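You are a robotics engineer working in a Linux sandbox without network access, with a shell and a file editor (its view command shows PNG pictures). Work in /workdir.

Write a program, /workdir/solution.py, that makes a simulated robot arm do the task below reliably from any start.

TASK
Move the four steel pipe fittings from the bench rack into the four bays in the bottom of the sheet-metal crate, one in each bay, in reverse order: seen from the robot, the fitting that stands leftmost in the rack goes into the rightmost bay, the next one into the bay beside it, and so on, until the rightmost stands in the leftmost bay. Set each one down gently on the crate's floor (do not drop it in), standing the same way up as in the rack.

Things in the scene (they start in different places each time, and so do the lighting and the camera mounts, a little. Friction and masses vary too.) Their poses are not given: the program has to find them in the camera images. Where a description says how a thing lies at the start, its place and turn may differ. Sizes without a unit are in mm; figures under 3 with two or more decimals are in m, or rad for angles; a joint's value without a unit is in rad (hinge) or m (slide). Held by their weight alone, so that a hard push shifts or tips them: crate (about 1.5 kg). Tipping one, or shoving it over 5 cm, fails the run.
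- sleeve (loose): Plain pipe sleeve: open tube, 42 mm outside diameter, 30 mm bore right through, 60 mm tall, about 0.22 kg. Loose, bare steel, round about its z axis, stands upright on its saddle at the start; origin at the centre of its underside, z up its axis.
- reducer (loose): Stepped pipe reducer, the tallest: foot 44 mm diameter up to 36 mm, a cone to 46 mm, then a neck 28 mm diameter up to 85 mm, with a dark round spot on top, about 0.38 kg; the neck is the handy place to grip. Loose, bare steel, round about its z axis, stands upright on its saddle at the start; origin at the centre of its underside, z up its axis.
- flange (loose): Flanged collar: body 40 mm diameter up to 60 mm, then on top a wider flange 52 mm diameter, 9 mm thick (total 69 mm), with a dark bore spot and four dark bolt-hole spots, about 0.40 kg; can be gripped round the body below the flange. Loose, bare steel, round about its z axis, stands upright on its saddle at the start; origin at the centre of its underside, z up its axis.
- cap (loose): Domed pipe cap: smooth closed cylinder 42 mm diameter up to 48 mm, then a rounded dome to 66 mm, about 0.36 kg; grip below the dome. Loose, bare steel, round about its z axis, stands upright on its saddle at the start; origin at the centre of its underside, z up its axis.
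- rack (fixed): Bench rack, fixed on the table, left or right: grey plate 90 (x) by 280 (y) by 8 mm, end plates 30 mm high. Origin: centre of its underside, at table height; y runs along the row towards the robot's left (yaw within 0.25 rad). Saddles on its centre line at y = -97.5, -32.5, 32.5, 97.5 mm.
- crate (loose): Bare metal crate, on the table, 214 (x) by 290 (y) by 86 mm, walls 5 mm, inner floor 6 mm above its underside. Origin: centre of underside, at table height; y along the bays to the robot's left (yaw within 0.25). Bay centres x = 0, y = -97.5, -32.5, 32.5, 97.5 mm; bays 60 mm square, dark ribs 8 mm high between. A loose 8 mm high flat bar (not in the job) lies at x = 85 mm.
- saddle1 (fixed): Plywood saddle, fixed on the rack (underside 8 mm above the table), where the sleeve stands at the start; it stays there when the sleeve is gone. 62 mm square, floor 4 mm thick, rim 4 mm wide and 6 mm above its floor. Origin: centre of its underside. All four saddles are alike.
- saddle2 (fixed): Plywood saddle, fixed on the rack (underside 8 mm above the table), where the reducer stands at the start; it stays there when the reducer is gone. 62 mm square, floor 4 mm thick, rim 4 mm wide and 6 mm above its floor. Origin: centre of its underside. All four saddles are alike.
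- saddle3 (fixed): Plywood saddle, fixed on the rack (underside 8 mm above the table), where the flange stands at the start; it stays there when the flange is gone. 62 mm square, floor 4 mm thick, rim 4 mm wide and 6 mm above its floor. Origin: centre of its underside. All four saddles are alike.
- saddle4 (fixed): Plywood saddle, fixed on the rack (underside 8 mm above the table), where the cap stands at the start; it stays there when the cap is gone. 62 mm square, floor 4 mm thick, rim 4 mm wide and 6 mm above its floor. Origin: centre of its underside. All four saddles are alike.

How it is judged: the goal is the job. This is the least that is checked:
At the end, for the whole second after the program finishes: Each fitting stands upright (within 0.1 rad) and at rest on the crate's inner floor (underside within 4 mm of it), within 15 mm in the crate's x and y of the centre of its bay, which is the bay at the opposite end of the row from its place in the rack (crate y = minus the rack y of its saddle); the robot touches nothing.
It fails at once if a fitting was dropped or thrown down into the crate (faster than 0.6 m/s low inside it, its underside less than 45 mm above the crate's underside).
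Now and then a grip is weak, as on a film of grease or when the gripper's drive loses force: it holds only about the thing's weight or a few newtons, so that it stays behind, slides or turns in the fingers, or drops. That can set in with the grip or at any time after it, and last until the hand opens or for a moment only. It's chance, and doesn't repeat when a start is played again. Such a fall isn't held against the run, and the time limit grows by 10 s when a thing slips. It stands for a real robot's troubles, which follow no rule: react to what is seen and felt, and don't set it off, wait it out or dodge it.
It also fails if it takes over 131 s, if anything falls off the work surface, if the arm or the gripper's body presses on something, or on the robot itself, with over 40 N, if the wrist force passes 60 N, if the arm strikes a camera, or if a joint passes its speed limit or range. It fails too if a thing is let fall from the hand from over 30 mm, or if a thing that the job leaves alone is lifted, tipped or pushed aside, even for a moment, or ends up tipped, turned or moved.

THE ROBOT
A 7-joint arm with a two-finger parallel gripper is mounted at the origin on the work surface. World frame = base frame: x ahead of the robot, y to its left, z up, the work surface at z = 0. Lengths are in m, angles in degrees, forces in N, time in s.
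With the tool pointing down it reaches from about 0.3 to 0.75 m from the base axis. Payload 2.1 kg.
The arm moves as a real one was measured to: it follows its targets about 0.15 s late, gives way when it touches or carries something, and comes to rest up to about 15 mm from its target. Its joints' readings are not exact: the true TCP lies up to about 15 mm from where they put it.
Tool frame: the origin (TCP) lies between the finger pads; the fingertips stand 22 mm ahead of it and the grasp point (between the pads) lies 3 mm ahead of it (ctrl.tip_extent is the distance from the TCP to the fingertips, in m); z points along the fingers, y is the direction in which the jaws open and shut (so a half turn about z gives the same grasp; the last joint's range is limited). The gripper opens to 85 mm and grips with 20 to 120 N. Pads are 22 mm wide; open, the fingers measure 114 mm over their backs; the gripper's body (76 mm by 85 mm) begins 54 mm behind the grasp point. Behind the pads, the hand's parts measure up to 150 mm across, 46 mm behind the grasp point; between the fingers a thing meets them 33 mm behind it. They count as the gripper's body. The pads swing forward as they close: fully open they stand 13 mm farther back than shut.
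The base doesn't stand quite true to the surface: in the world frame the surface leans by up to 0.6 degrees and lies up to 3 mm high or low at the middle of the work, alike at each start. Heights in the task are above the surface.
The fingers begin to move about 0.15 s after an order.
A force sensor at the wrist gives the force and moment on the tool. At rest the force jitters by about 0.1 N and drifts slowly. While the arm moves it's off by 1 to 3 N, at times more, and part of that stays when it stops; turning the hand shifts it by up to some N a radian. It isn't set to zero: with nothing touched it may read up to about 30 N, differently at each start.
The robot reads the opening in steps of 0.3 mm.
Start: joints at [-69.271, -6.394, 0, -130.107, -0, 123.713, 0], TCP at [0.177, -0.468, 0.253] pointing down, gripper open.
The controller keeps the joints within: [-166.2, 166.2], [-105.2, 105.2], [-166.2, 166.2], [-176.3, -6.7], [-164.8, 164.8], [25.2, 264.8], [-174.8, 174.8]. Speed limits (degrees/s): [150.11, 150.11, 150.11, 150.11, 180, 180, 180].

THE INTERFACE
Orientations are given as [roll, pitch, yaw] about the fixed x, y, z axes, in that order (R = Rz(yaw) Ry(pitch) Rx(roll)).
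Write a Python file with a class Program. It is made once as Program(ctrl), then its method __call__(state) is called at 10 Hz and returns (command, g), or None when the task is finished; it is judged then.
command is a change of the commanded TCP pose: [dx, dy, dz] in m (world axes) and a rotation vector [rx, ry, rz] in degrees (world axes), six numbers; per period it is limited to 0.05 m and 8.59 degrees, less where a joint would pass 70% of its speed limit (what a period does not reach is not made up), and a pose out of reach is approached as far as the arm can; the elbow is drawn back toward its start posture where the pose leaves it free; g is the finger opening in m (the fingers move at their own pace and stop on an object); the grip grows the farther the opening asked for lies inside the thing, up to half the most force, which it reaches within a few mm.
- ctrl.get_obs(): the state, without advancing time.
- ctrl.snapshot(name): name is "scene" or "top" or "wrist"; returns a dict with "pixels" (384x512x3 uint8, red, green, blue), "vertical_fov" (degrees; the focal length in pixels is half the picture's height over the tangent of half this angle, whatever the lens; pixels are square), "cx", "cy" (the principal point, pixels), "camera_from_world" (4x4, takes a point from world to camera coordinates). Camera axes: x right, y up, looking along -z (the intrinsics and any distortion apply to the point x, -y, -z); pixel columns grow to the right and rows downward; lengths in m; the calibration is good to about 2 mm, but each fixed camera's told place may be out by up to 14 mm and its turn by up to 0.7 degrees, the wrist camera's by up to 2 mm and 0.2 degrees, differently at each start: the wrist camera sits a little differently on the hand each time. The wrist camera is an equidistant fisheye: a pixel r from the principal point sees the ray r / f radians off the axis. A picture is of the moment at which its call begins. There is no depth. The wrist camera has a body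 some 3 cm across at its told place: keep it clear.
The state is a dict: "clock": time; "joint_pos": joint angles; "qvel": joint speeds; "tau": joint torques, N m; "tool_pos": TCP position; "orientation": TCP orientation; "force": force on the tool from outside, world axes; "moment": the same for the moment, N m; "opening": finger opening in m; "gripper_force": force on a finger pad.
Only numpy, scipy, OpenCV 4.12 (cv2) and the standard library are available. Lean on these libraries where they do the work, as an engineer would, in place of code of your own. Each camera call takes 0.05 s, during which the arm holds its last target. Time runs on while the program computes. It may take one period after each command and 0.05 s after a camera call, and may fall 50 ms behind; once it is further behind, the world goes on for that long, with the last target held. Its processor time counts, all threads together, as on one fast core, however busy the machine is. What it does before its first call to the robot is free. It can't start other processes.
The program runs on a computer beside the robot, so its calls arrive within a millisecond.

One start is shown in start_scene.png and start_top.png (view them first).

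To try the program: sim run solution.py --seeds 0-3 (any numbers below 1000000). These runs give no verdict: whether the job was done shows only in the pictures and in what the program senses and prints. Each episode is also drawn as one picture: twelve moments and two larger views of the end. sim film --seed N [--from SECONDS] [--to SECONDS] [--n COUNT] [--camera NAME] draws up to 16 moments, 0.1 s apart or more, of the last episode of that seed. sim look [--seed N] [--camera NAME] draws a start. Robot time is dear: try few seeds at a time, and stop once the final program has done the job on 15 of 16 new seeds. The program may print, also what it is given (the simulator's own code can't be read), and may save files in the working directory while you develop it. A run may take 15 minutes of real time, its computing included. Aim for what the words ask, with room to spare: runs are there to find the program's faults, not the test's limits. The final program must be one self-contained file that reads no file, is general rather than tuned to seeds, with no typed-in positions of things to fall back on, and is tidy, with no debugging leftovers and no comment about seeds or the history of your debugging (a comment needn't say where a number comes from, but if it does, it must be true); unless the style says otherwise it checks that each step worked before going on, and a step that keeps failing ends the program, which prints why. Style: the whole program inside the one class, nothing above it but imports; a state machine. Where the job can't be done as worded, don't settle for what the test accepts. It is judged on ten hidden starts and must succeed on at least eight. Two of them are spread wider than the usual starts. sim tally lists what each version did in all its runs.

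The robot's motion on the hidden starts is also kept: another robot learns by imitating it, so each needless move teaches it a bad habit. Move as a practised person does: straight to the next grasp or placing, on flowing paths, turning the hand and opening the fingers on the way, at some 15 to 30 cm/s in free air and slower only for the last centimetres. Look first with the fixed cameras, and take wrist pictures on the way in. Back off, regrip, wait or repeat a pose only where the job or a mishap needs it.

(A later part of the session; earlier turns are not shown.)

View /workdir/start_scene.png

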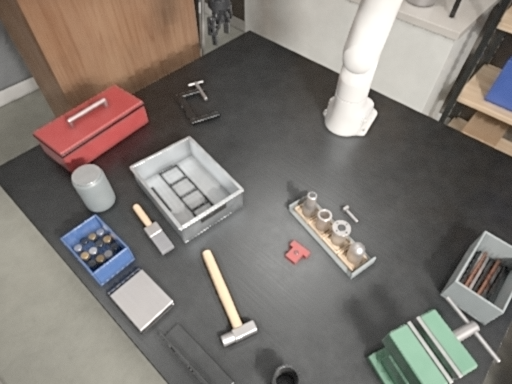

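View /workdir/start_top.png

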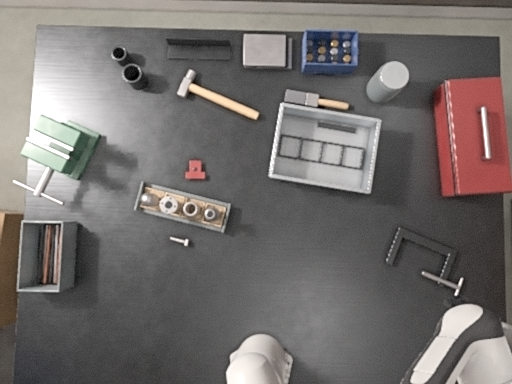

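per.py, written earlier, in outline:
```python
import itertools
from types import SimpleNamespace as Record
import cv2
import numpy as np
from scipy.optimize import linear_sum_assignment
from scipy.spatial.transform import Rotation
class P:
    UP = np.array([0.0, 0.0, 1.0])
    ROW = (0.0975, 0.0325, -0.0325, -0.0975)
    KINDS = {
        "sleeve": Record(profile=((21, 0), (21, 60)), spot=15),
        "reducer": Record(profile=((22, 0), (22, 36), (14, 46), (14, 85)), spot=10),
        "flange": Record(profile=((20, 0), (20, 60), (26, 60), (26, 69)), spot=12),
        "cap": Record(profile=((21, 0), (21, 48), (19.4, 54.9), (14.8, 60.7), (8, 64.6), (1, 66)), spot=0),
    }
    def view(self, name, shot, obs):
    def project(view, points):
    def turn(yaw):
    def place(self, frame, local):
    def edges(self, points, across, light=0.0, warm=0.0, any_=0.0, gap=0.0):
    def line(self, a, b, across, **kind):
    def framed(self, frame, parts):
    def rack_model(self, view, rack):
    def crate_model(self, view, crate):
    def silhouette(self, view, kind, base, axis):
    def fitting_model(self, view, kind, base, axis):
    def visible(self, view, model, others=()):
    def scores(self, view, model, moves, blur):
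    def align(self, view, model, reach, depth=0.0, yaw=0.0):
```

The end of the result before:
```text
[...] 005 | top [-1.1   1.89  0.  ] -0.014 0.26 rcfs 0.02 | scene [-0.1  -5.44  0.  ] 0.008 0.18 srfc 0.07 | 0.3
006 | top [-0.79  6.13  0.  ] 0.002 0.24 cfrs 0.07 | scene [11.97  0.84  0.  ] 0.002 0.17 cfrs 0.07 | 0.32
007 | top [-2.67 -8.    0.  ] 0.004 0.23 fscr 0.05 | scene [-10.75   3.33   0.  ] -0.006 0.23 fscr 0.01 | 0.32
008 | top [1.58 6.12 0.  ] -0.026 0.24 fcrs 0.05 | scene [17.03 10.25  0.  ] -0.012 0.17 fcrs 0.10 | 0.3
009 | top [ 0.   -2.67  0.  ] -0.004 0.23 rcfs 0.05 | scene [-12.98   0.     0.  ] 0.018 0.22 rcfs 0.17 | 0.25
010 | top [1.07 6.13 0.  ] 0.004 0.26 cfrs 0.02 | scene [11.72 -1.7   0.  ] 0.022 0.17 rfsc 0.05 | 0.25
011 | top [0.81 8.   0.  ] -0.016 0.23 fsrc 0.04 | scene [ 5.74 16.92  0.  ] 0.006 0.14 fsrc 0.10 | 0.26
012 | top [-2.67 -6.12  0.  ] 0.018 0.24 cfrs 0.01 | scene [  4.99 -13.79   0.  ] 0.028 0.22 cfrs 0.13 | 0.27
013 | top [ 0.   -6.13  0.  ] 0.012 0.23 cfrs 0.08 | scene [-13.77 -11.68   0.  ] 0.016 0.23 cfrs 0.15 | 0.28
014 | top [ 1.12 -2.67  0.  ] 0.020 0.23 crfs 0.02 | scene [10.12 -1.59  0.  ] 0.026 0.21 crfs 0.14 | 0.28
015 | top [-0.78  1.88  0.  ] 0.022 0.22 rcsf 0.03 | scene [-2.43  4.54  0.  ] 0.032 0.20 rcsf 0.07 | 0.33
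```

```bash
cd /workdir; cat > t2.py <<'E'
import pickle,glob,time
from per import *
np.set_printoptions(precision=1,suppress=True,linewidth=200)
p=P();K=list(p.KINDS);ims=[]
def draw(im,v,m,col):
    for u in p.project(v,m[:,:3]): cv2.circle(im,tuple(np.round((u*2+.5)*8).astype(int)),8,col,-1,cv2.LINE_AA,3)
for f in sorted(glob.glob('data/p1_*.pkl')):
    log,pics,(c,r)=pickle.load(open(f,'rb'));print(f)
    rack=Record(pos=np.array([r[1],r[2],0]),yaw=r[3]);crate=Record(pos=np.array([c[1],c[2],0]),yaw=c[3])
    for i,(n,st,sh) in enumerate(pics[2:]):
        v=p.view(n,sh,st);t=time.time();im=cv2.resize(sh['pixels'],None,fx=2,fy=2)
        if 3<=i<=15:
            R=p.refit(v,rack,p.rack_model,.035)
            if R is None:continue
            R=p.refit(v,R,p.rack_model,.002)
            if R is None:continue
            t1=time.time()-t;draw(im,v,R.model,(255,0,0))
            s=''
            for y in p.ROW:
                res=[]
                for k in K:
                    m0=p.fitting_model(v,k,p.place(R,(0,y,.012)),p.UP);m=p.visible(v,m0)
                    if len(m)<.8*len(m0):break
                    mv,_,sc=p.align(v,m,.004);m[:,:3]+=mv[:3];res.append((sc,k,mv,m))
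                if len(res)==4:
                    res.sort(key=lambda a:-a[0]);s+=' | %s %.2f %s %.2f %s'%(res[0][1][0],res[0][0],res[1][1][0],res[1][0],res[0][2][:2]*1e3);draw(im,v,res[0][3],(0,255,0))
                else:s+=' | -'
            print(i,'rack',R.pos*1e3,'%.3f %.2f'%(R.yaw,R.score),R.n,s,'%.3f %.3f'%(t1,time.time()-t))
        elif i>15:
            R=p.refit(v,crate,p.crate_model,.035)
            if R is None:continue
            R=p.refit(v,R,p.crate_model,.002);draw(im,v,R.model,(255,0,0))
            print(i,'crate',R.pos*1e3,'%.3f %.2f'%(R.yaw,R.score),R.n,'%.3f'%(time.time()-t),st['tool_pos']*1e3)
        if i in(6,11,13,22):ims.append(im[:,250:750])
cv2.imwrite('pics/z.png',np.vstack([np.hstack(ims[r*4:r*4+4]) for r in range(2)])[...,::-1])
E
python3 t2.py
```

View /workdir/pics/z.png

```text
data/p1_5482.pkl
3 rack [ 442.8 -199.3   -1.5] -0.221 0.24 99  | - | - | f 0.51 c 0.31 [ 1.6 -0.6] | s 0.49 c 0.38 [4.9 3.2] 0.080 0.170
4 rack [ 444.5 -201.2    2.5] -0.229 0.21 90  | - | - | f 0.49 c 0.29 [ 1.3 -0.3] | s 0.48 c 0.34 [5. 4.] 0.078 0.174
5 rack [ 446.5 -201.7    6.5] -0.223 0.27 92  | - | - | f 0.50 c 0.33 [ 0.8 -0.5] | s 0.48 c 0.38 [4.7 4.7] 0.067 0.161
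6 rack [ 449.  -202.3    8. ] -0.231 0.26 97  | - | - | f 0.49 c 0.35 [1.  0.2] | s 0.46 c 0.39 [4.9 5.1] 0.081 0.174
7 rack [ 453.8 -203.7    1. ] -0.229 0.27 116  | - | r 0.48 c 0.44 [-0.6  1.4] | f 0.52 c 0.37 [-1.6  0.8] | s 0.50 c 0.45 [1.6 3.8] 0.106 0.244
8 rack [ 453.8 -204.     2.5] -0.229 0.29 117  | - | r 0.50 c 0.45 [-0.2  1.4] | f 0.50 c 0.31 [-1.4  1.2] | s 0.47 c 0.43 [2.4 4.2] 0.110 0.263
9 rack [ 452.9 -201.3    5. ] -0.225 0.28 98  | - | - | f 0.44 c 0.33 [0.  0.7] | s 0.42 c 0.41 [3.6 4.5] 0.129 0.250
10 rack [ 452.9 -201.6    4. ] -0.225 0.27 114  | - | c 0.48 r 0.47 [ 1.4 -1.6] | f 0.46 c 0.30 [0.3 1. ] | s 0.43 c 0.39 [3.6 4. ] 0.107 0.240
11 rack [ 456.3 -201.2    5. ] -0.235 0.30 114  | c 0.46 s 0.32 [1.8 0. ] | r 0.41 c 0.39 [1.7 1.2] | - | - 0.110 0.221
12 rack [ 461.4 -201.3    4.5] -0.223 0.29 66  | c 0.33 s 0.23 [ 0.8 -1.3] | - | - | - 0.074 0.126
13 rack [ 462.  -201.8    3.5] -0.221 0.30 64  | c 0.35 s 0.23 [ 0.6 -0.6] | - | - | - 0.085 0.154
14 rack [ 461.5 -201.9    6. ] -0.227 0.28 86  | c 0.34 s 0.25 [ 0.6 -0.4] | - | - | - 0.077 0.152
15 rack [ 461.4 -201.7    6.5] -0.225 0.27 86  | c 0.33 s 0.25 [ 1.  -0.4] | - | - | - 0.083 0.147
19 crate [562.2 326.4  -0.5] 0.129 0.66 148 0.148 [559.3 189.  173.1]
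20 crate [564.1 325.    0. ] 0.127 0.64 196 0.159 [573.1 237.6 170.1]
21 crate [564.1 325.    1. ] 0.129 0.64 196 0.163 [578.5 242.3 168.5]
22 crate [567.  335.6  12.5] 0.109 0.63 90 0.110 [558.5 435.5 168.5]
23 crate [567.  329.4   9. ] 0.123 0.64 156 0.186 [566.6 372.1 147. ]
24 crate [566.7 329.4   9. ] 0.121 0.63 156 0.170 [566.5 372.  146.7]
25 crate [565.8 329.9   8.5] 0.119 0.59 162 0.183 [562.5 369.3 132.9]
26 crate [566.4 331.    7.5] 0.131 0.58 128 0.166 [561.2 368.6  88.6]
27 crate [564.1 331.4   7. ] 0.113 0.58 110 0.171 [562.2 369.4  69. ]
28 crate [567. 329.   9.] 0.123 0.61 170 0.154 [567.7 372.3 168.4]
data/p1_5977.pkl
3 rack [ 513.  -231.4   21. ] -0.188 0.21 105  | - | - | - | f 0.36 c 0.34 [-4.3  2.7] 0.090 0.145
4 rack [ 532.3 -228.5   -7.5] -0.202 0.22 108  | - | c 0.38 s 0.24 [5.3 0.9] | s 0.46 c 0.37 [3.  1.9] | f 0.47 c 0.30 [ 5.9 -1.3] 0.087 0.202
5 rack [ 531.3 -231.3    0.5] -0.196 0.25 99  | - | - | s 0.45 c 0.40 [1.5 2.2] | f 0.46 c 0.30 [3.2 0.2] 0.098 0.180
6 rack [ 532.2 -233.     0.5] -0.200 0.30 107  | - | - | s 0.44 c 0.40 [2.2 2.8] | f 0.47 c 0.30 [4.  0.2] 0.071 0.171
7 rack [ 536.7 -234.6   -2.5] -0.198 0.32 116  | - | c 0.43 f 0.31 [0.2 1.5] | s 0.51 c 0.49 [-1.4  3.2] | f 0.42 c 0.29 [-1.  -0.6] 0.082 0.209
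8 rack [ 536.4 -234.9   -1. ] -0.192 0.33 116  | - | c 0.44 f 0.30 [0.8 1.2] | c 0.53 s 0.52 [-2.2  1.8] | f 0.45 c 0.29 [-1.6  0. ] 0.086 0.192
9 rack [ 534.4 -231.9    3. ] -0.196 0.32 98  | - | - | c 0.52 s 0.46 [1.  1.1] | f 0.44 c 0.26 [2.2 0.3] 0.095 0.187
10 rack [ 534.8 -231.8    2.5] -0.196 0.33 102  | - | - | c 0.49 s 0.44 [0.6 0.6] | f 0.46 c 0.28 [2.1 0.3] 0.091 0.216
11 rack [ 537.6 -230.6    4.5] -0.204 0.29 115  | r 0.44 c 0.42 [-1.  4.] | c 0.33 s 0.21 [4.3 0.5] | - | - 0.106 0.221
12 rack [ 541.5 -230.     8.5] -0.190 0.32 65  | r 0.37 c 0.36 [-0.5  5.5] | - | - | - 0.065 0.125
13 rack [ 541.3 -230.3    8.5] -0.190 0.32 64  | r 0.38 c 0.34 [-0.   5.9] | - | - | - 0.066 0.123
14 rack [ 540.6 -231.3    8. ] -0.198 0.27 86  | r 0.40 c 0.39 [-0.8  4.7] | - | - | - 0.081 0.144
15 rack [ 540.5 -231.2    7.5] -0.200 0.28 86  | r 0.41 c 0.39 [-0.8  4.6] | - | - | - 0.077 0.142
18 crate [609.1 225.4  -4.5] -0.210 0.65 96 0.076 [585.7  31.9 174.5]
19 crate [611.4 224.5  -1. ] -0.212 0.63 156 0.123 [592.  104.1 172. ]
20 crate [612.1 223.8   1.5] -0.210 0.63 194 0.150 [597.7 142.5 169.7]
21 crate [612.4 223.5   1. ] -0.212 0.62 194 0.137 [599.5 147.2 168.9]
22 crate [617.8 233.3  11.5] -0.232 0.64 96 0.100 [640.2 337.6 168.6]
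23 crate [616.7 230.2   5.5] -0.216 0.59 156 0.161 [629.2 273.4 147. ]
24 crate [616. 227.   8.] -0.214 0.59 156 0.160 [629.  273.5 146.8]
25 crate [616.4 228.6   1. ] -0.214 0.56 160 0.166 [624.6 271.7 132.8]
26 crate [615.5 232.8   5. ] -0.216 0.59 128 0.120 [623.2 271.1  88.6]
27 crate [615.  233.8   6. ] -0.214 0.57 114 0.145 [624.3 271.6  69.1]
28 crate [615.9 226.7   7.5] -0.218 0.58 158 0.170 [630.2 273.6 168.4]
data/p1_6342.pkl
4 rack [614.1 109.2   0. ] 0.248 0.34 49  | - | - | - | - 0.053 0.062
5 rack [622.8 110.   -2.5] 0.244 0.31 89  | - | - | s 0.46 c 0.44 [ 1.3 -0.3] | c 0.44 r 0.30 [-6.8 -3.8] 0.078 0.175
6 rack [626. 108.   0.] 0.238 0.32 107  | - | c 0.36 s 0.27 [-2.8 -4.5] | s 0.46 c 0.38 [1.5 0. ] | r 0.43 c 0.30 [ 2.4 -0.2] 0.083 0.219
7 rack [628.6 107.6   2. ] 0.248 0.33 120  | - | c 0.40 f 0.33 [ 3.  -0.2] | s 0.45 c 0.41 [0.6 0.2] | r 0.46 c 0.32 [ 0.  -0.8] 0.111 0.259
8 rack [628.6 107.2   4. ] 0.238 0.33 120  | - | c 0.43 f 0.30 [ 2.2 -2.2] | s 0.45 c 0.41 [1.8 1.4] | r 0.49 c 0.35 [1.  0.6] 0.103 0.249
9 rack [614.3 173.3  -2. ] 0.246 0.30 87  | - | - | c 0.43 f 0.27 [-0.6 -1.9] | s 0.43 c 0.38 [-0.3 -1.6] 0.095 0.195
10 rack [612.6 173.    1. ] 0.236 0.29 88  | - | - | c 0.42 s 0.26 [ 1.8 -1.6] | s 0.43 c 0.38 [2.2 0.3] 0.091 0.212
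11 rack [630.4 110.9   5. ] 0.232 0.27 95  | f 0.37 c 0.28 [0.3 4. ] | c 0.40 s 0.26 [0.8 0. ] | - | - 0.103 0.192
12 rack [631.8 111.9   6.5] 0.228 0.23 60  | - | - | - | - 0.071 0.090
13 rack [632.3 112.5   7. ] 0.230 0.23 60  | - | - | - | - 0.073 0.091
14 rack [632.7 114.7  15. ] 0.232 0.25 66  | f 0.38 c 0.33 [-1.2  5.2] | - | - | - 0.076 0.121
15 rack [632.5 114.4  14.5] 0.230 0.26 66  | f 0.39 c 0.34 [-0.8  5. ] | - | - | - 0.060 0.103
18 crate [ 634.  -221.8   -1.5] -0.031 0.54 40 0.058 [604.2 -69.3 174.5]
19 crate [ 628.6 -220.     1. ] -0.037 0.47 202 0.149 [ 605.3 -201.2  174.1]
20 crate [ 627.8 -158.     1. ] -0.031 0.48 152 0.111 [ 613.2 -274.7  170.3]
21 crate [ 627.8 -158.3    2. ] -0.035 0.49 152 0.092 [ 617.6 -283.   168.8]
22 crate [ 634.4 -214.2   12. ] -0.021 0.58 56 0.067 [625.7 -87.  167.2]
23 crate [ 631.2 -218.     3. ] -0.033 0.50 136 0.117 [ 615.8 -151.4  149.8]
24 crate [ 631.1 -217.8    3.5] -0.029 0.49 136 0.113 [ 615.8 -151.4  149.8]
25 crate [ 630.8 -218.3    1.5] -0.029 0.49 136 0.128 [ 616.6 -151.8  134.4]
26 crate [ 631.3 -217.3   -2.5] -0.029 0.51 100 0.128 [ 617.5 -152.4   88.8]
27 crate [ 632.5 -215.7   -0.5] -0.015 0.50 94 0.116 [ 618.6 -152.5   69.4]
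28 crate [ 628.5 -219.3    3. ] -0.057 0.51 128 0.107 [ 624.7 -152.8  168.8]
```

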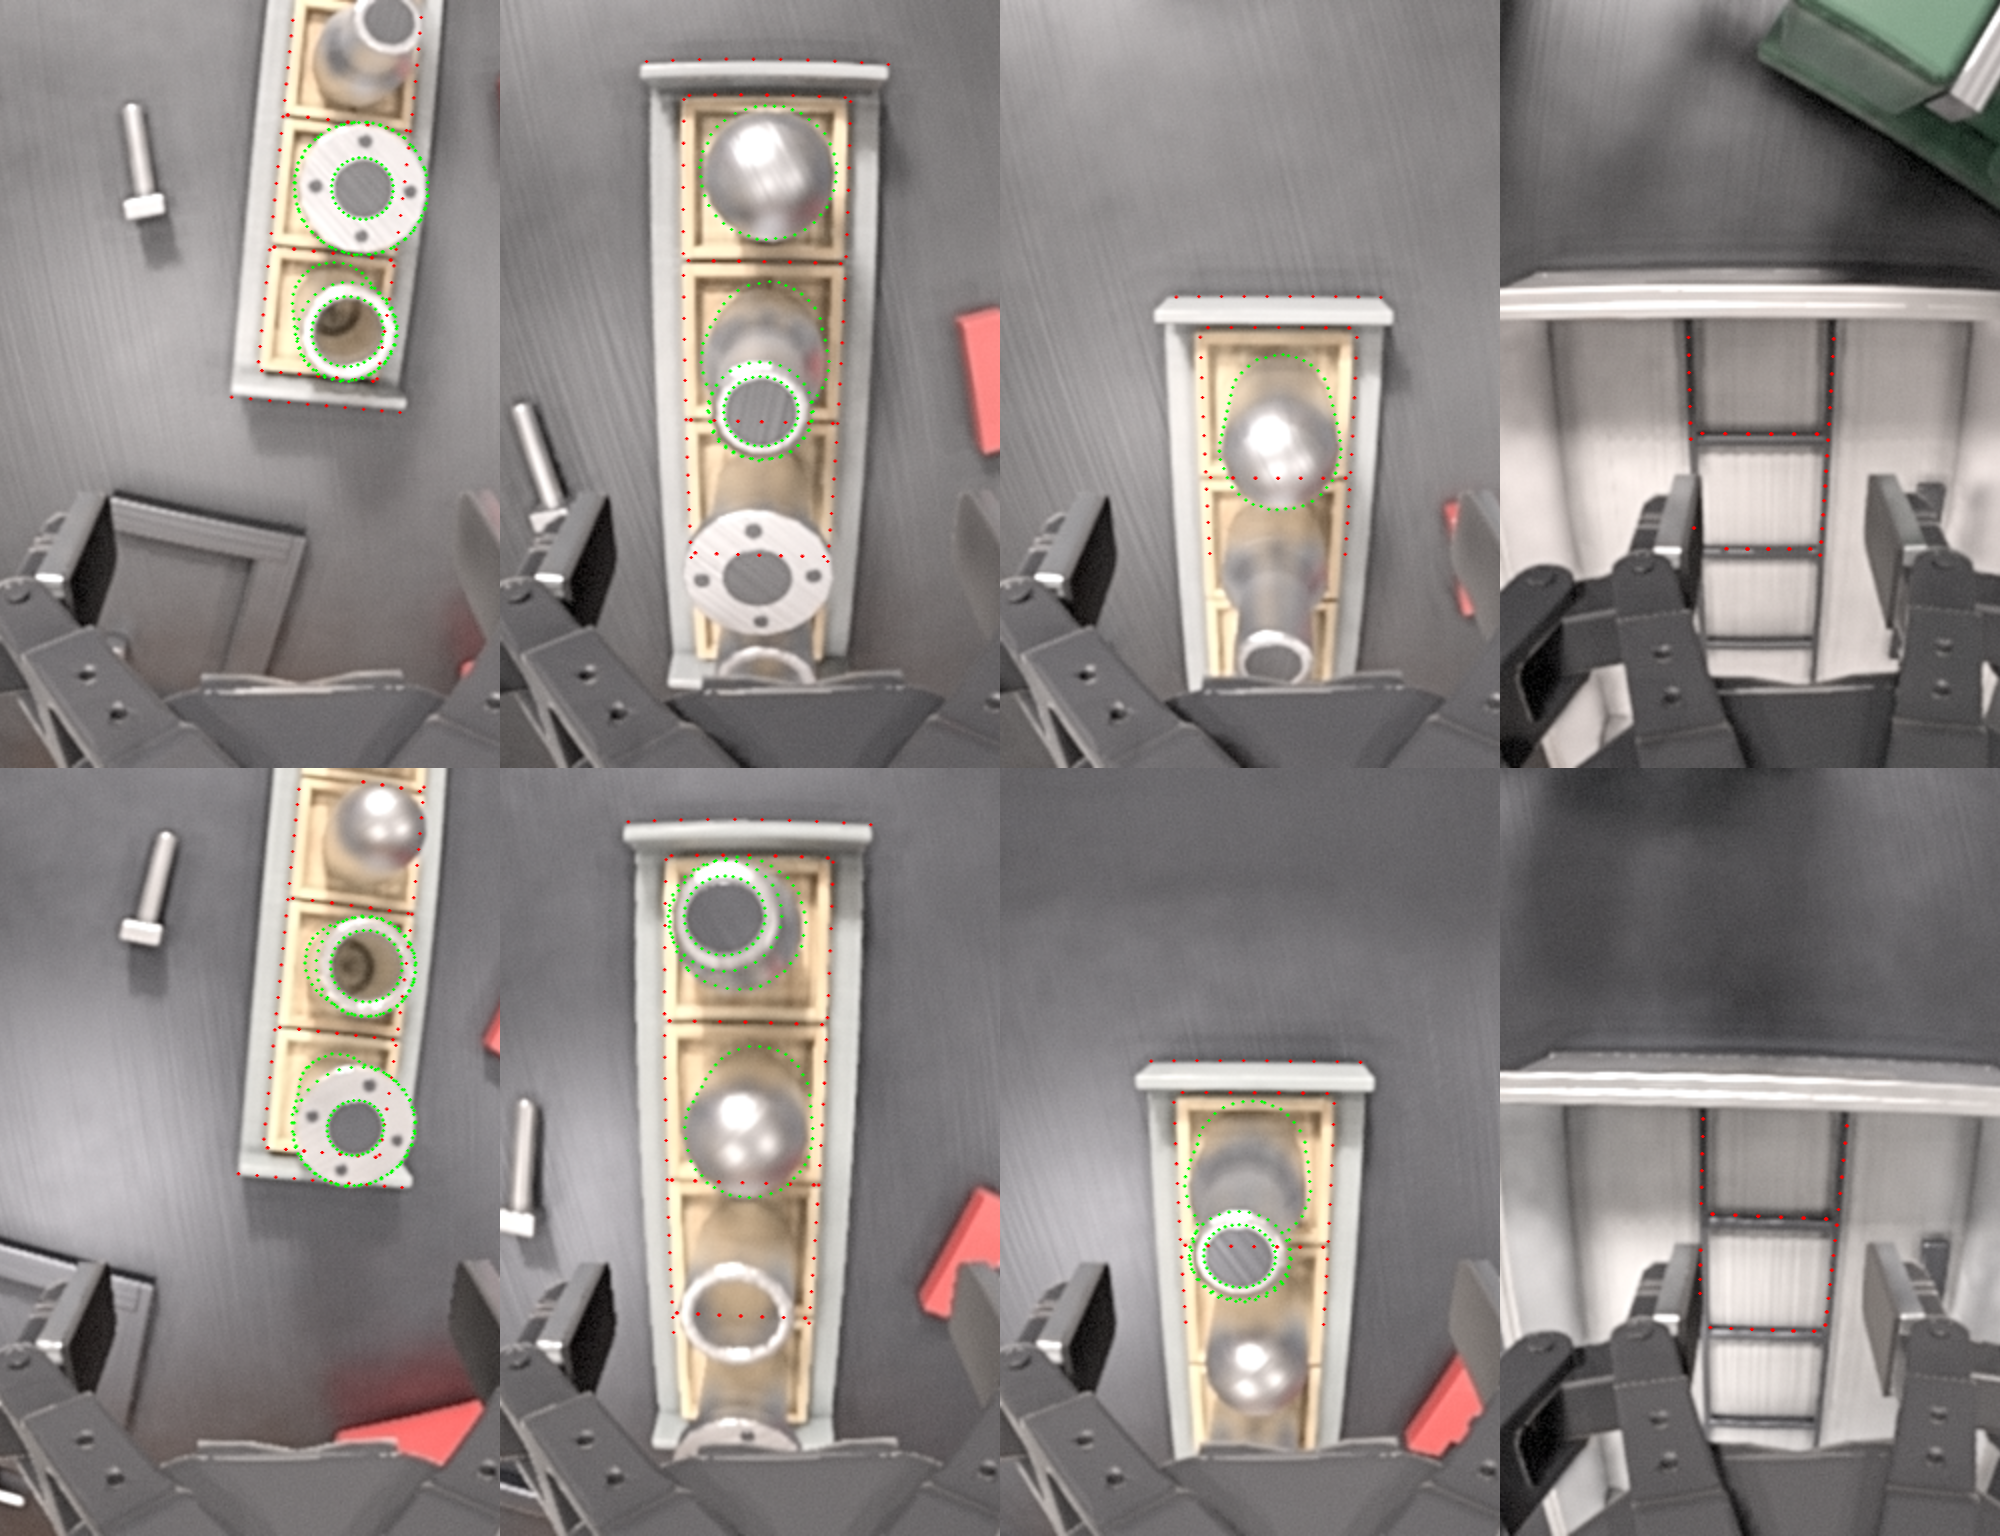

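```bash
cd /workdir; cat > per2.py <<'E'
from per import *
from scipy.optimize import least_squares
class Q(P):
    LIP=(0.112,0.150);RIB=0.0025;RX=.0325;RY=.13
    def place(self, frame, local):
        return frame.pos + np.asarray(local) @ frame.R.T
    def framed(self, frame, parts):
        for i,p in enumerate(parts): p[:,9]=i
        model = np.vstack(parts)
        model[:, :3] = self.place(frame, model[:, :3])
        model[:, 3:6] = model[:, 3:6] @ frame.R.T
        return model
    def side(self, eye, axis, sign, at, half, low, high, **kind):
        """Outline edge of an upright face: its foot where the face is seen, else its top."""
        n = max(2, int(2*half / 0.006))
        points = np.zeros((n, 3))
        points[:, axis], points[:, 1 - axis] = at, np.linspace(-half, half, n)
        points[:, 2] = low if sign * (eye[axis] - at) > 0 else high
        return self.edges(points, sign * np.eye(3)[axis], **kind)
    def rack_model(self, view, rack):
        eye = (view.eye - rack.pos) @ rack.R
        parts = []
        for s in (-1, 1):
            parts.append(self.side(eye,0,s,s*.031,.127,.008,.018,warm=1.5))
            parts.append(self.side(eye,0,s,s*.045,.13,.0,.008,any_=.7))
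            parts.append(self.side(eye,1,s,s*.1285,.029,.008,.018,warm=1.5))
            parts.append(self.side(eye,1,s,s*.140,.043,.0,.03,any_=.7))
            for y in (-0.065, 0, 0.065):
                parts.append(self.side(eye,1,s,y-s*.0015,.029,.018,.018,light=1))
        return self.framed(rack, parts)
    def crate_model(self, view, crate):
        eye = (view.eye - crate.pos) @ crate.R
        parts = []
        for s in (-1, 1):
            for x in (-self.RX, self.RX):
                parts.append(self.side(eye,0,s,x+s*self.RIB,.125,.006,.014,light=-1))
            for y in (-self.RY,-.065,0,.065,self.RY):
                parts.append(self.side(eye,1,s,y+s*self.RIB,.026,.006,.014,light=-1))
        for s in (-1, 1):
            parts.append(self.side(eye,0,s,s*self.LIP[0],.14,.080,.086,light=1))
            parts.append(self.side(eye,1,s,s*self.LIP[1],.1,.080,.086,light=1))
        model = self.framed(crate, parts)
        ray = view.eye - model[:, :3]
        at_rim = (model[:, :3] + ray * (0.076 / ray[:, 2:]) - crate.pos) @ crate.R
        return model[(np.abs(at_rim[:, :2]) < (0.098, 0.136)).all(1)|(model[:,9]>=14)]
    def sample(self, view, uv):
        return cv2.remap(view.image, uv.astype(np.float32), None, cv2.INTER_LINEAR, borderMode=cv2.BORDER_REPLICATE)
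    def snap(self, view, model, sigma, reach=6):
        points, across, (light, warm, any_, _) = model[:, :3], model[:, 3:6], model[:, 6:].T
        pivot = points.mean(0)
        uv = self.project(view, points)
        J = np.stack([self.project(view, points + e*1e-3) - uv for e in np.eye(3)], 2).astype(float)*1e3   # N,2,3
        tangent = np.cross(across, self.UP)
        t = np.einsum('nij,nj->ni', J, tangent); n = t[:, ::-1]*(1,-1); n/=np.linalg.norm(n,axis=1,keepdims=True)
        n *= np.sign(np.einsum('ni,nij,nj->n', n, J, across))[:,None]
        g = np.einsum('ni,nij->nj', n, J)
        A = np.hstack([g, np.cross(points - pivot, g)])*sigma
        offs = np.arange(-reach-1, reach+1.01, .5)
        v = self.sample(view, uv[:,None] + offs[:,None]*n[:,None])
        d = v[:, :-4]-v[:, 4:]; offs=offs[2:-2]
        c = light[:,None]*d[...,0]+warm[:,None]*d[...,1]+any_[:,None]*np.hypot(d[...,0],1.5*d[...,1])
        c = np.maximum(c,0)
        x=np.zeros(6)
        for w in (reach, reach/2, 2, 1.5,1.5):
            k=(c*np.exp(-.5*((offs-(A@x)[:,None])/w)**2))
            k0=np.clip(k.argmax(1),2,len(offs)-3);i=np.arange(len(c))
            win=k0[:,None]+np.arange(-2,3);cw=c[i[:,None],win]**3+1e-9
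            r=(cw*offs[win]).sum(1)/cw.sum(1);q=c[i,k0]/(c[i,k0]+.15)
            for _ in range(2):
                W=q/(1+((r-A@x)/(w/2))**2)
                x=np.linalg.solve(A.T@(A*W[:,None])+np.eye(6)*2,A.T@(W*r))
        res=r-A@x
        return x*sigma,pivot,np.mean(q*np.exp(-.5*res**2)),res/np.einsum('nj,nj->n',g,across)*1e3,q
    def fit(self, view, frame, build, tilt=.015,others=(),reach=(10,5,3)):
        for r in reach:
            model=self.visible(view,build(view,frame),others)
            if len(model)<30:return None
            x,pv,sc,res,q=self.snap(view,model,np.array([.01,.01,.01,tilt,tilt,.02]),r)
            dR=Rotation.from_rotvec(x[3:]).as_matrix()
            frame=Record(pos=pv+x[:3]+dR@(frame.pos-pv),R=dR@frame.R,score=sc,model=model,res=res,q=q)
        return frame
E
cat > t3.py <<'E'
import pickle,glob,time,collections
from per2 import *
np.set_printoptions(precision=1,suppress=True,linewidth=200)
p=Q();ims=[];G=collections.defaultdict(list)
def draw(im,v,m,col):
    for u in p.project(v,m[:,:3]): cv2.circle(im,tuple(np.round((u*2+.5)*8).astype(int)),8,col,-1,cv2.LINE_AA,3)
I=[((453,-202,3),-.225,(565,327,3),.125),((536,-232,3),-.196,(613,226,3),-.212),((628,108,3),.24,(630,-218,3),-.032)]
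for f,ini in zip(sorted(glob.glob('data/p1_*.pkl')),I):
    log,pics,(c,r)=pickle.load(open(f,'rb'));print(f)
    rack=Record(pos=np.array(ini[0])/1e3,R=p.turn(ini[1]));crate=Record(pos=np.array(ini[2])/1e3,R=p.turn(ini[3]))
    for i,(n,st,sh) in enumerate(pics[2:]):
        v=p.view(n,sh,st);t=time.time();im=cv2.resize(sh['pixels'],None,fx=2,fy=2)
        if i<3:continue
        nm='rack' if i<=15 else 'crate'
        R=p.fit(v,*((rack,p.rack_model) if i<=15 else (crate,p.crate_model)))
        if R is None:continue
        print(i,nm,R.pos*1e3,Rotation.from_matrix(R.R).as_euler('xyz',degrees=True),'%.2f'%R.score,len(R.model),'%.3f'%(time.time()-t),st['tool_pos']*1e3,st['orientation'])
        draw(im,v,R.model,(255,0,0))
        for g,e,q in zip(R.model[:,9],R.res,R.q):
            if q>.4:G[nm,int(g)].append(e)
        if i in(6,11,22,23):ims.append(im[:,200:800])
for k in sorted(G):print(k,len(G[k]),np.percentile(G[k],[25,50,75]))
cv2.imwrite('pics/z.png',np.vstack([np.hstack(ims[r*4:r*4+4]) for r in range(2)])[...,::-1])
E
OMP_NUM_THREADS=1 OPENBLAS_NUM_THREADS=1 python3 t3.py
```

```text
data/p1_5482.pkl
3 rack [ 444.6 -199.3   -2. ] [  0.3  -0.6 -12.9] 0.36 184 0.021 [ 252.8 -417.5  234.5] [179.1   1.3 -77.3]
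4 rack [ 446.  -200.8   -0.6] [ -0.5  -0.1 -12.9] 0.38 167 0.018 [ 305.8 -378.   226.6] [178.9   0.7 -84.3]
5 rack [ 447.8 -201.7    1.9] [ -0.5  -0.2 -12.9] 0.43 170 0.018 [ 356.9 -338.1  215.7] [179.1   0.  -91.6]
6 rack [ 449.5 -202.3    3.9] [ -0.4  -0.2 -13. ] 0.46 182 0.020 [ 399.6 -307.   207.8] [179.5   0.2 -97.8]
7 rack [ 450.8 -203.3    3.8] [ -0.4  -0.1 -13.1] 0.44 213 0.020 [ 426.  -288.6  202.3] [ 179.6    0.6 -101.6]
8 rack [ 451.2 -203.4    4.3] [ -0.3   0.2 -13.1] 0.45 219 0.019 [ 434.2 -283.7  200.4] [ 179.5    0.6 -103. ]
9 rack [ 452.3 -201.3    4.2] [ -0.2   0.3 -13. ] 0.43 185 0.019 [ 437.6 -286.1  139.4] [ 179.1    0.8 -103.1]
10 rack [ 452.5 -201.5    3.4] [ -0.6   0.3 -13. ] 0.43 207 0.018 [ 440.7 -280.5  139. ] [ 179.     0.7 -103. ]
11 rack [ 456.1 -201.5    5.1] [ -0.8   0.3 -13. ] 0.43 210 0.018 [ 467.1 -189.4  136.1] [ 178.4    0.7 -102.6]
12 rack [ 459.4 -200.9    7.1] [ -0.7   0.3 -13. ] 0.44 117 0.014 [ 485.8 -101.4  137.5] [ 178.5    0.5 -102.8]
13 rack [ 459.6 -200.7    7.3] [ -0.7   0.1 -13. ] 0.44 115 0.014 [486.6 -97.7 137.3] [ 178.5    0.3 -103.1]
14 rack [ 459.2 -201.3    8. ] [ -0.7   0.2 -13.1] 0.42 154 0.015 [ 489.5 -100.2  177.9] [-179.1   -0.4 -103. ]
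15 rack [ 459.2 -201.4    8.3] [ -0.8   0.1 -13.1] 0.42 153 0.015 [489.7 -99.4 177.9] [-179.1   -0.4 -102.9]
18 crate [559.4 327.8  -2.5] [-1.3 -1.1  7.3] 0.66 112 0.019 [535.9 100.9 176.1] [-178.5    0.8  -91.7]
19 crate [561.5 327.8   0.3] [-1.3  0.2  7.3] 0.55 218 0.021 [559.3 189.  173.1] [-178.6    1.   -86.4]
20 crate [563.4 327.8   1.4] [-1.  -0.1  7.2] 0.51 253 0.021 [573.1 237.6 170.1] [-179.     1.1  -83.5]
21 crate [563.4 327.8   1.8] [-0.9  0.3  7.2] 0.50 250 0.021 [578.5 242.3 168.5] [-178.9   -0.1  -83.1]
22 crate [568.6 329.9   7. ] [-1.2 -0.3  6.9] 0.58 146 0.019 [558.5 435.5 168.5] [-179.    -0.1  -82.7]
23 crate [566.8 329.9   5.9] [-1.5 -0.8  7.1] 0.53 234 0.021 [566.6 372.1 147. ] [179.2  -1.7 -84.5]
24 crate [566.7 329.9   5.9] [-1.5 -0.7  7.1] 0.52 234 0.023 [566.5 372.  146.7] [179.2  -1.6 -84.5]
25 crate [566.3 330.3   5.7] [-1.5 -1.1  7.1] 0.51 221 0.020 [562.5 369.3 132.9] [179.1  -1.6 -84.5]
26 crate [566.8 327.8   3.1] [-0.   0.3  7.4] 0.41 182 0.020 [561.2 368.6  88.6] [179.   -1.5 -84.5]
27 crate [565.9 329.1   1.5] [0.7 0.5 7.6] 0.38 140 0.019 [562.2 369.4  69. ] [179.2  -1.3 -84.5]
28 crate [567.2 329.7   6. ] [-1.4 -0.5  7.2] 0.54 232 0.019 [567.7 372.3 168.4] [-178.8   -0.5  -84.5]
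data/p1_5977.pkl
3 rack [ 532.6 -227.3   -8.3] [ -0.3   0.7 -10.5] 0.39 202 0.016 [ 276.2 -420.8  236.8] [179.3   0.5 -76.8]
4 rack [ 531.6 -230.3   -2.6] [ -0.6   0.3 -10.8] 0.37 201 0.020 [ 348.4 -387.8  227.1] [179.7   0.2 -83.5]
5 rack [ 532.1 -231.9    0.3] [ -0.6   0.  -11. ] 0.43 186 0.020 [ 421.5 -355.6  216.8] [-179.8    0.6  -90.6]
6 rack [ 533.1 -233.3    1.5] [ -1.   -0.4 -11.1] 0.48 199 0.019 [ 480.7 -332.3  207.6] [-179.6    0.4  -96.2]
7 rack [ 534.  -234.1    1.9] [ -0.8   0.1 -11.1] 0.48 215 0.019 [ 517.5 -319.2  201.6] [-179.1    0.4  -99.6]
8 rack [ 534.1 -234.4    2. ] [ -1.1   0.4 -11.1] 0.48 215 0.019 [ 528.9 -318.8  199. ] [-179.2   -0.5 -100.8]
9 rack [ 534.7 -232.2    2.1] [ -0.6   0.3 -11. ] 0.45 185 0.018 [ 527.3 -319.5  139. ] [ 178.8   -0.3 -100.8]
10 rack [ 535.  -232.1    1.7] [ -0.9   0.5 -11. ] 0.46 198 0.019 [ 530.5 -313.6  138.6] [ 178.8   -0.2 -100.6]
11 rack [ 538.3 -231.1    3.8] [ -0.7   0.5 -11. ] 0.43 213 0.019 [ 555.2 -221.2  135.9] [ 178.5    0.  -100.3]
12 rack [ 541.1 -231.6    5.2] [ -0.7   0.3 -11.1] 0.44 118 0.017 [ 571.3 -131.8  136.9] [ 178.6    0.1 -100.6]
13 rack [ 541.3 -231.7    5.3] [ -0.6   0.4 -11. ] 0.44 117 0.018 [ 571.7 -128.7  136.7] [ 178.6   -0.2 -100.8]
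14 rack [ 541.1 -232.4    6.5] [ -0.6   0.5 -11.2] 0.41 155 0.018 [ 575.2 -131.1  178. ] [-179.2   -0.9 -101.1]
15 rack [ 541.  -232.4    6.7] [ -0.7   0.3 -11.2] 0.41 150 0.021 [ 575.3 -130.4  178. ] [-179.2   -0.9 -101.1]
17 crate [607.2 228.4  -1.4] [ -0.    0.  -12.1] 0.79 38 0.015 [584.5 -50.3 175.1] [-179.5   -0.4 -100.4]
18 crate [609.5 225.2  -2.9] [ -1.7  -1.4 -12. ] 0.61 156 0.018 [585.7  31.9 174.5] [-179.7    0.1 -100.5]
19 crate [611.9 226.4  -0.7] [ -1.1  -1.  -12.1] 0.54 218 0.020 [592.  104.1 172. ] [-179.4    0.8 -100.8]
20 crate [612.6 225.8   0.3] [ -0.8  -0.4 -12.1] 0.48 248 0.022 [597.7 142.5 169.7] [-179.3    1.  -100.9]
21 crate [612.1 223.9   0.6] [ -0.8   0.  -12.2] 0.44 249 0.022 [599.5 147.2 168.9] [-179.2    0.5 -100.9]
22 crate [617.  226.5   5.3] [ -1.1  -0.1 -12.7] 0.55 135 0.019 [640.2 337.6 168.6] [-179.5    0.5 -100.9]
23 crate [616.  227.    4.3] [ -1.5  -0.5 -12.3] 0.52 220 0.020 [629.2 273.4 147. ] [ 179.5   -1.8 -102.6]
24 crate [616.  227.    4.2] [ -1.5  -0.6 -12.4] 0.52 220 0.019 [629.  273.5 146.8] [ 179.4   -1.8 -102.6]
25 crate [615.7 227.3   3.9] [ -1.6  -0.5 -12.2] 0.52 216 0.017 [624.6 271.7 132.8] [ 179.3   -1.8 -102.5]
26 crate [615.6 228.9   3.3] [ -1.2  -0.3 -12. ] 0.52 179 0.018 [623.2 271.1  88.6] [ 179.2   -1.7 -102.5]
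27 crate [613.6 225.    1.5] [ -0.6   0.6 -12. ] 0.38 138 0.017 [624.3 271.6  69.1] [ 179.4   -1.4 -102.5]
28 crate [616.3 226.7   4.4] [ -1.4  -0.3 -12.3] 0.54 221 0.021 [630.2 273.6 168.4] [-178.9   -0.4 -102.6]
data/p1_6342.pkl
4 rack [633.7 122.  -23.4] [-0.3  0.2 14.2] 0.44 73 0.015 [ 401.8 -207.8  227.2] [179.1  -0.  -71.5]
5 rack [626.3 110.8  -4.1] [-0.5 -0.4 13.9] 0.36 164 0.017 [491.8 -99.6 220. ] [-179.7   -0.2  -73.8]
6 rack [627.2 108.2  -1. ] [-1.3  0.3 13.5] 0.43 204 0.020 [571.6 -15.1 209.9] [-178.5   -0.1  -75.4]
7 rack [628.9 107.4   1.2] [-1.3 -0.1 13.4] 0.45 227 0.019 [619.2  34.1 202.1] [-178.3    0.5  -76.4]
8 rack [629.4 107.3   2.5] [-1.2 -0.2 13.5] 0.45 227 0.019 [637.7  45.2 197.1] [-179.    -0.9  -77.3]
9 rack [628.9 109.4   1.9] [-1.3 -0.2 13.6] 0.44 215 0.023 [634.2  45.  137.9] [178.8  -0.8 -78.5]
10 rack [629.1 109.5   2.4] [-1.5 -0.3 13.6] 0.43 206 0.020 [633.6  52.3 137.5] [178.8  -0.7 -78.1]
11 rack [632.  110.7   4.8] [-1.  -0.3 13.6] 0.40 179 0.019 [617.1 146.2 136.4] [178.7  -0.4 -76.2]
12 rack [634.5 112.2   5.9] [-0.  -0.6 13.7] 0.35 104 0.018 [591.5 232.  137.5] [179.   -0.4 -76.4]
13 rack [634.4 112.7   6.1] [ 0.2 -0.7 13.6] 0.34 105 0.017 [591.7 234.3 138. ] [179.1  -0.9 -76.8]
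14 rack [636.4 104.9   9.4] [-0.4 -0.3 13.6] 0.40 116 0.017 [599.1 237.3 177.5] [-179.    -0.8  -77.6]
15 rack [636.3 104.9   9.2] [-0.3 -0.4 13.6] 0.40 116 0.016 [599.5 236.1 177.4] [-179.    -0.8  -77.8]
18 crate [ 633.4 -220.9    4. ] [-1.   0.5 -1.8] 0.53 81 0.017 [604.2 -69.3 174.5] [178.7  -1.7 -86.6]
19 crate [ 628.8 -219.9    3.2] [-1.4  1.2 -2.1] 0.43 274 0.020 [ 605.3 -201.2  174.1] [-179.9   -1.7  -90.2]
20 crate [ 626.1 -220.6    2.4] [-1.3  2.8 -2.1] 0.41 258 0.022 [ 613.2 -274.7  170.3] [-179.2   -2.1  -92.3]
21 crate [ 625.8 -221.1    1.8] [-1.3  2.7 -2.2] 0.41 257 0.022 [ 617.6 -283.   168.8] [-179.    -0.9  -92.5]
22 crate [ 634.3 -220.7    4.8] [-1.1 -0.1 -1.7] 0.52 102 0.017 [625.7 -87.  167.2] [178.7   0.6 -91. ]
23 crate [ 631.  -219.7    4.4] [-1.7  1.2 -1.9] 0.46 194 0.020 [ 615.8 -151.4  149.8] [179.1  -0.1 -92.9]
24 crate [ 630.8 -219.7    4.4] [-1.7  1.4 -1.9] 0.46 194 0.019 [ 615.8 -151.4  149.8] [179.1  -0.1 -92.9]
25 crate [ 631.  -219.3    4. ] [-1.8  1.1 -1.8] 0.44 184 0.019 [ 616.6 -151.8  134.4] [178.9  -0.1 -92.9]
26 crate [ 631.6 -218.     3.9] [-2.  -0.2 -1.7] 0.45 149 0.018 [ 617.5 -152.4   88.8] [178.7  -0.2 -92.9]
27 crate [ 631.1 -217.3    3.3] [-2.  -0.  -1.6] 0.45 126 0.018 [ 618.6 -152.5   69.4] [178.9  -0.3 -92.9]
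28 crate [ 630.6 -220.3    4.9] [-1.7  1.8 -2. ] 0.49 183 0.020 [ 624.7 -152.8  168.8] [-179.    -0.5  -92.9]
('crate', 0) 558 [-1.1 -0.9 -0.5]
('crate', 1) 650 [-1.6 -1.3 -0.6]
('crate', 2) 53 [-0.6 -0.3 -0. ]
('crate', 3) 79 [-0.5 -0.1  0.2]
('crate', 4) 167 [-0.3 -0.   0.5]
('crate', 5) 201 [-0.2  0.   0.4]
('crate', 6) 140 [-0.4 -0.2 -0.1]
('crate', 7) 704 [-0.9 -0.6 -0.3]
('crate', 8) 715 [-0.9 -0.7 -0.3]
('crate', 9) 79 [-0.   0.1  0.4]
('crate', 10) 108 [-1.  -0.2  0. ]
('crate', 11) 216 [-0.5 -0.2  0. ]
('crate', 12) 169 [-0.4 -0.1  0.4]
('crate', 13) 98 [-1.2 -0.7 -0.3]
('crate', 14) 526 [-0.1 -0.   0.1]
('crate', 15) 147 [-0.1 -0.   0. ]
('crate', 16) 491 [-0.   0.1  0.2]
('crate', 17) 706 [-0.1 -0.   0.1]
('rack', 0) 457 [0.7 1.  1.5]
('rack', 1) 1062 [-0.2 -0.1  0.1]
('rack', 2) 66 [1.3 2.7 3. ]
('rack', 3) 275 [-0.2 -0.   0.1]
('rack', 4) 169 [-0.3 -0.1  0.1]
('rack', 5) 198 [0.1 0.3 0.5]
('rack', 6) 152 [0.1 0.4 0.5]
('rack', 7) 540 [0.6 0.8 1. ]
('rack', 8) 991 [-0.1 -0.   0.1]
('rack', 9) 111 [0.2 0.7 0.9]
('rack', 10) 184 [-0.4 -0.2 -0.1]
('rack', 11) 174 [0.1 0.4 0.7]
('rack', 12) 207 [0.  0.2 0.4]
('rack', 13) 176 [-0.3  0.1  0.3]
```

```bash
cd /workdir; cat > lag.py <<'E'
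import pickle,glob,numpy as np
from scipy.signal import lfilter
L=[pickle.load(open(f,'rb')) for f in glob.glob('data/p1_*.pkl')]
for ramp in (.001,.1):
 best=[]
 for d in np.arange(0,.17,.02):
  for tau in (.005,.02,.04,.06,.08,.1,.13):
    E=[]
    for log,_,_ in L:
        t=np.array([l[0]['clock'] for l in log]);m=np.array([l[0]['tool_pos'] for l in log]);p=np.array([l[1] for l in log])
        te=t[1:];kt=np.c_[te-.1+1e-6,te-.1+ramp].ravel();pp=np.vstack([m[:1],p]);kp=np.stack([pp[:-2],pp[1:-1]],1).reshape(-1,3)
        T=np.arange(0,t[-1],.005);a=1-np.exp(-.005/tau)
        e=np.stack([np.interp(t,T,lfilter([a],[1,a-1],np.interp(T-d,kt,kp[:,i])-m[0,i]))+m[0,i] for i in range(3)],1)-m
        E.append(np.diff(e,axis=0))
    best.append((np.vstack(E).std()*1e3,d,tau))
 print(ramp,np.round(sorted(best)[:4],3))
E
python3 lag.py
cat > t4.py <<'E'
import pickle,glob,time
from per2 import *
np.set_printoptions(precision=2,suppress=True,linewidth=200)
class Z(Q):
    CELL=.003
    def layers(self,name):
        if name=='rack':
            return [(0.016,'wood',lambda x,y:((abs(x)<.031)&(abs(y)<.1285)&(np.hypot(x,y%.065-.0325)>.022))*1.0-0.5*(((abs(x)>.034)|(abs(y)>.132))&(abs(x)<.055)&(abs(y)<.17)))]
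        return [(0.010,'dark',lambda x,y:1.0*((abs(x)<.035)&(abs(y)<.1325)&((abs(x)>.03)|(abs((y+.0325)%.065-.0325)<.0025)))),
                (0.086,'bright',lambda x,y:0.5*(abs(np.maximum(abs(x)-.109,abs(y)-.147))<.003)-0.5*(abs(np.maximum(abs(x)-.115,abs(y)-.153))<.003))]
    def locate(self,view,name,centre,reach,yaws):
        half=np.array([50,62]);n=np.ceil(np.array(reach)/self.CELL).astype(int)
        grid=np.moveaxis(np.mgrid[-n[0]-half[0]:n[0]+half[0]+1,-n[1]-half[1]:n[1]+half[1]+1],0,-1)*self.CELL
        local=np.moveaxis(np.mgrid[-half[0]:half[0]+1,-half[1]:half[1]+1],0,-1)*self.CELL
        tot=np.zeros((len(yaws),*(2*n+1)));norm=0
        for z,cue,shape in self.layers(name):
            uv=self.project(view,np.dstack([grid+centre,np.full(grid.shape[:2],z)]))
            light,warm=cv2.split(self.sample(view,uv))
            if cue=='wood':F=np.clip((warm-np.median(warm)-.08)/.15,0,1)*(warm<.6)
            else:F=np.tanh((light-cv2.GaussianBlur(light,(0,0),3))*(-6 if cue=='dark' else 6))
            F=(F*((uv>0)&(uv<(511,270 if view.wrist else 383))).all(2)).astype(np.float32)
            for i,a in enumerate(yaws):
                t=cv2.GaussianBlur(shape(*np.moveaxis(local@self.turn(a)[:2,:2],-1,0)).astype(np.float32),(0,0),.7)
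                tot[i]+=cv2.matchTemplate(F,t,cv2.TM_CCORR)
            norm+=t.clip(0).sum()
        i,a,b=np.unravel_index(tot.argmax(),tot.shape);m=tot.max(0)/norm;s=m.max();m[max(a-7,0):a+8,max(b-7,0):b+8]=-1
        return Record(pos=np.r_[centre+(np.array([a,b])-n)*self.CELL,0],R=self.turn(yaws[i]),yaw=yaws[i],score=s,second=m.max())
p=Z()
if __name__=='__main__':
  for f in sorted(glob.glob('data/start_*.pkl')):
    d=pickle.load(open(f,'rb'));v=p.view('top',d['top'],d['st']);t=time.time()
    o=[p.locate(v,n,np.array([.53,0]),(.25,.47),np.arange(-.4,.41,.05)) for n in('rack','crate')]
    print(*['%s %.2f %.2f/%.2f'%(r.pos*1e3,r.yaw,r.score,r.second) for r in o],round(time.time()-t,2))
  for f in sorted(glob.glob('data/p1_*.pkl')):
    log,pics,(c,r)=pickle.load(open(f,'rb'));print(f)
    for i,(n,st,sh) in enumerate(pics[2:]):
        v=p.view(n,sh,st);t=time.time();nm,o=('rack',r) if i<=15 else ('crate',c)
        R=p.locate(v,nm,np.array(o[1:3]),(.075,.075),[o[3]]);print(i,nm,R.pos*1e3,'%.2f/%.2f %.3f'%(R.score,R.second,time.time()-t))
E
OMP_NUM_THREADS=1 OPENBLAS_NUM_THREADS=1 python3 t4.py
```

```text
0.001 [[1.079 0.16  0.06 ]
 [1.105 0.16  0.08 ]
 [1.22  0.16  0.1  ]
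 [1.222 0.14  0.08 ]]
0.1 [[1.013 0.14  0.04 ]
 [1.015 0.12  0.06 ]
 [1.024 0.12  0.04 ]
 [1.064 0.14  0.06 ]]
[614. 138.   0.] 0.25 0.77/0.57 [ 620. -186.    0.] -0.05 0.98/0.59 0.38
[ 461. -192.    0.] -0.25 0.66/0.50 [569. 342.   0.] 0.10 0.80/0.55 0.35
[ 548. -219.    0.] -0.20 0.79/0.62 [620. 243.   0.] -0.25 0.83/0.55 0.35
[521. 228.   0.] 0.05 0.74/0.64 [ 560. -165.    0.] -0.15 0.87/0.57 0.35
[554. 168.   0.] -0.10 0.72/0.56 [ 461. -225.    0.] -0.25 1.02/0.63 0.31
[ 566. -111.    0.] -0.20 0.65/0.44 [599. 306.   0.] -0.15 0.79/0.54 0.28
[ 611. -174.    0.] 0.15 0.62/0.46 [503. 159.   0.] -0.05 0.90/0.56 0.27
[443. 270.   0.] -0.15 0.74/0.67 [ 638. -153.    0.] 0.15 0.96/0.59 0.31
[ 602. -219.    0.] -0.05 0.66/0.51 [617. 189.   0.] -0.10 0.90/0.55 0.3
[467. 150.   0.] 0.15 0.74/0.54 [ 614. -144.    0.] 0.20 1.03/0.64 0.25
[ 533. -216.    0.] -0.25 0.65/0.48 [413. 186.   0.] -0.20 0.90/0.56 0.25
[ 593. -300.    0.] -0.20 0.62/0.50 [485. 183.   0.] 0.15 0.90/0.56 0.26
[500. 276.   0.] -0.15 0.70/0.55 [ 617. -240.    0.] -0.20 1.07/0.63 0.3
[482. 237.   0.] -0.10 0.66/0.51 [ 476. -219.    0.] -0.25 0.95/0.60 0.29
[464. 120.   0.] 0.20 0.63/0.45 [ 617. -189.    0.] 0.10 0.95/0.64 0.28
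[548. -69.   0.] -0.25 0.69/0.54 [473. 303.   0.] -0.10 0.84/0.51 0.3
data/p1_5482.pkl
0 rack [ 426.5 -243.5    0. ] 0.38/0.33 0.032
1 rack [ 426.5 -243.5    0. ] 0.38/0.34 0.009
2 rack [ 429.5 -240.5    0. ] 0.40/0.38 0.009
3 rack [ 435.5 -249.5    0. ] 0.40/0.34 0.009
4 rack [ 438.5 -249.5    0. ] 0.42/0.35 0.009
5 rack [ 438.5 -252.5    0. ] 0.43/0.37 0.008
6 rack [ 438.5 -258.5    0. ] 0.39/0.37 0.009
7 rack [ 453.5 -198.5    0. ] 0.45/0.41 0.009
8 rack [ 453.5 -198.5    0. ] 0.46/0.39 0.010
9 rack [ 438.5 -258.5    0. ] 0.40/0.36 0.010
10 rack [ 441.5 -252.5    0. ] 0.40/0.39 0.009
11 rack [ 468.5 -150.5    0. ] 0.46/0.43 0.010
12 rack [ 471.5 -156.5    0. ] 0.31/0.21 0.008
13 rack [ 471.5 -156.5    0. ] 0.30/0.20 0.009
14 rack [ 471.5 -156.5    0. ] 0.36/0.26 0.010
15 rack [ 471.5 -156.5    0. ] 0.36/0.26 0.010
16 crate [501.5 268.    0. ] 0.00/0.00 0.019
17 crate [495.5 298.    0. ] 0.02/0.01 0.021
18 crate [561.5 328.    0. ] 0.34/0.21 0.021
19 crate [564.5 328.    0. ] 0.51/0.41 0.024
20 crate [564.5 325.    0. ] 0.53/0.45 0.018
21 crate [564.5 325.    0. ] 0.52/0.45 0.018
22 crate [567.5 331.    0. ] 0.27/0.22 0.021
23 crate [564.5 331.    0. ] 0.49/0.38 0.021
24 crate [564.5 331.    0. ] 0.49/0.38 0.017
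25 crate [564.5 331.    0. ] 0.48/0.38 0.026
26 crate [564.5 334.    0. ] 0.39/0.30 0.021
27 crate [564.5 334.    0. ] 0.28/0.22 0.018
28 crate [564.5 331.    0. ] 0.47/0.36 0.021
data/p1_5977.pkl
0 rack [ 505.  -276.5    0. ] 0.23/0.20 0.009
1 rack [ 505.  -276.5    0. ] 0.27/0.22 0.010
2 rack [ 508.  -276.5    0. ] 0.42/0.38 0.011
3 rack [ 523.  -225.5    0. ] 0.59/0.56 0.010
4 rack [ 520.  -276.5    0. ] 0.55/0.54 0.010
5 rack [ 523.  -288.5    0. ] 0.50/0.48 0.009
6 rack [ 535.  -234.5    0. ] 0.53/0.52 0.009
7 rack [ 535.  -231.5    0. ] 0.61/0.52 0.014
8 rack [ 535.  -231.5    0. ] 0.61/0.52 0.013
9 rack [ 523.  -291.5    0. ] 0.49/0.48 0.017
10 rack [ 535.  -234.5    0. ] 0.52/0.51 0.019
11 rack [ 550.  -177.5    0. ] 0.55/0.52 0.021
12 rack [ 550.  -183.5    0. ] 0.27/0.21 0.010
13 rack [ 550.  -183.5    0. ] 0.26/0.21 0.010
14 rack [ 550.  -186.5    0. ] 0.35/0.29 0.010
15 rack [ 550.  -186.5    0. ] 0.36/0.29 0.013
16 crate [653.  173.5   0. ] 0.02/0.01 0.020
17 crate [608.  227.5   0. ] 0.10/0.06 0.018
18 crate [608.  227.5   0. ] 0.39/0.24 0.017
19 crate [611.  224.5   0. ] 0.57/0.40 0.018
20 crate [611.  221.5   0. ] 0.57/0.44 0.021
21 crate [611.  221.5   0. ] 0.56/0.46 0.019
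22 crate [620.  230.5   0. ] 0.24/0.18 0.029
23 crate [617.  227.5   0. ] 0.55/0.43 0.032
24 crate [617.  227.5   0. ] 0.54/0.42 0.019
25 crate [617.  230.5   0. ] 0.52/0.42 0.023
26 crate [617.  230.5   0. ] 0.47/0.35 0.019
27 crate [617.  230.5   0. ] 0.36/0.25 0.019
28 crate [617.  227.5   0. ] 0.55/0.41 0.019
data/p1_6342.pkl
0 rack [540.   67.5   0. ] 0.00/0.00 0.010
1 rack [540.   67.5   0. ] 0.00/0.00 0.012
2 rack [540.   67.5   0. ] 0.00/0.00 0.011
3 rack [540.   67.5   0. ] 0.00/0.00 0.009
4 rack [612.  106.5   0. ] 0.27/0.26 0.011
5 rack [621.  109.5   0. ] 0.49/0.47 0.010
6 rack [627.  106.5   0. ] 0.62/0.50 0.011
7 rack [630.  106.5   0. ] 0.68/0.56 0.011
8 rack [630.  106.5   0. ] 0.69/0.56 0.010
9 rack [630.  106.5   0. ] 0.64/0.53 0.012
10 rack [630.  106.5   0. ] 0.65/0.56 0.008
11 rack [621.  151.5   0. ] 0.41/0.38 0.008
12 rack [621.  157.5   0. ] 0.21/0.20 0.011
13 rack [621.  157.5   0. ] 0.21/0.20 0.010
14 rack [621.  157.5   0. ] 0.24/0.24 0.010
15 rack [609.  217.5   0. ] 0.24/0.24 0.010
16 crate [ 554. -125.    0.] 0.00/0.00 0.018
17 crate [ 632. -110.    0.] 0.04/0.03 0.018
18 crate [ 632. -218.    0.] 0.23/0.16 0.029
19 crate [ 629. -218.    0.] 0.62/0.51 0.015
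20 crate [ 626. -221.    0.] 0.57/0.46 0.016
21 crate [ 626. -224.    0.] 0.58/0.46 0.016
22 crate [ 632. -218.    0.] 0.26/0.19 0.015
23 crate [ 629. -218.    0.] 0.43/0.36 0.015
24 crate [ 629. -218.    0.] 0.43/0.36 0.015
25 crate [ 629. -218.    0.] 0.40/0.32 0.016
26 crate [ 632. -215.    0.] 0.36/0.25 0.017
27 crate [ 632. -215.    0.] 0.31/0.21 0.017
28 crate [ 632. -218.    0.] 0.45/0.39 0.018
```

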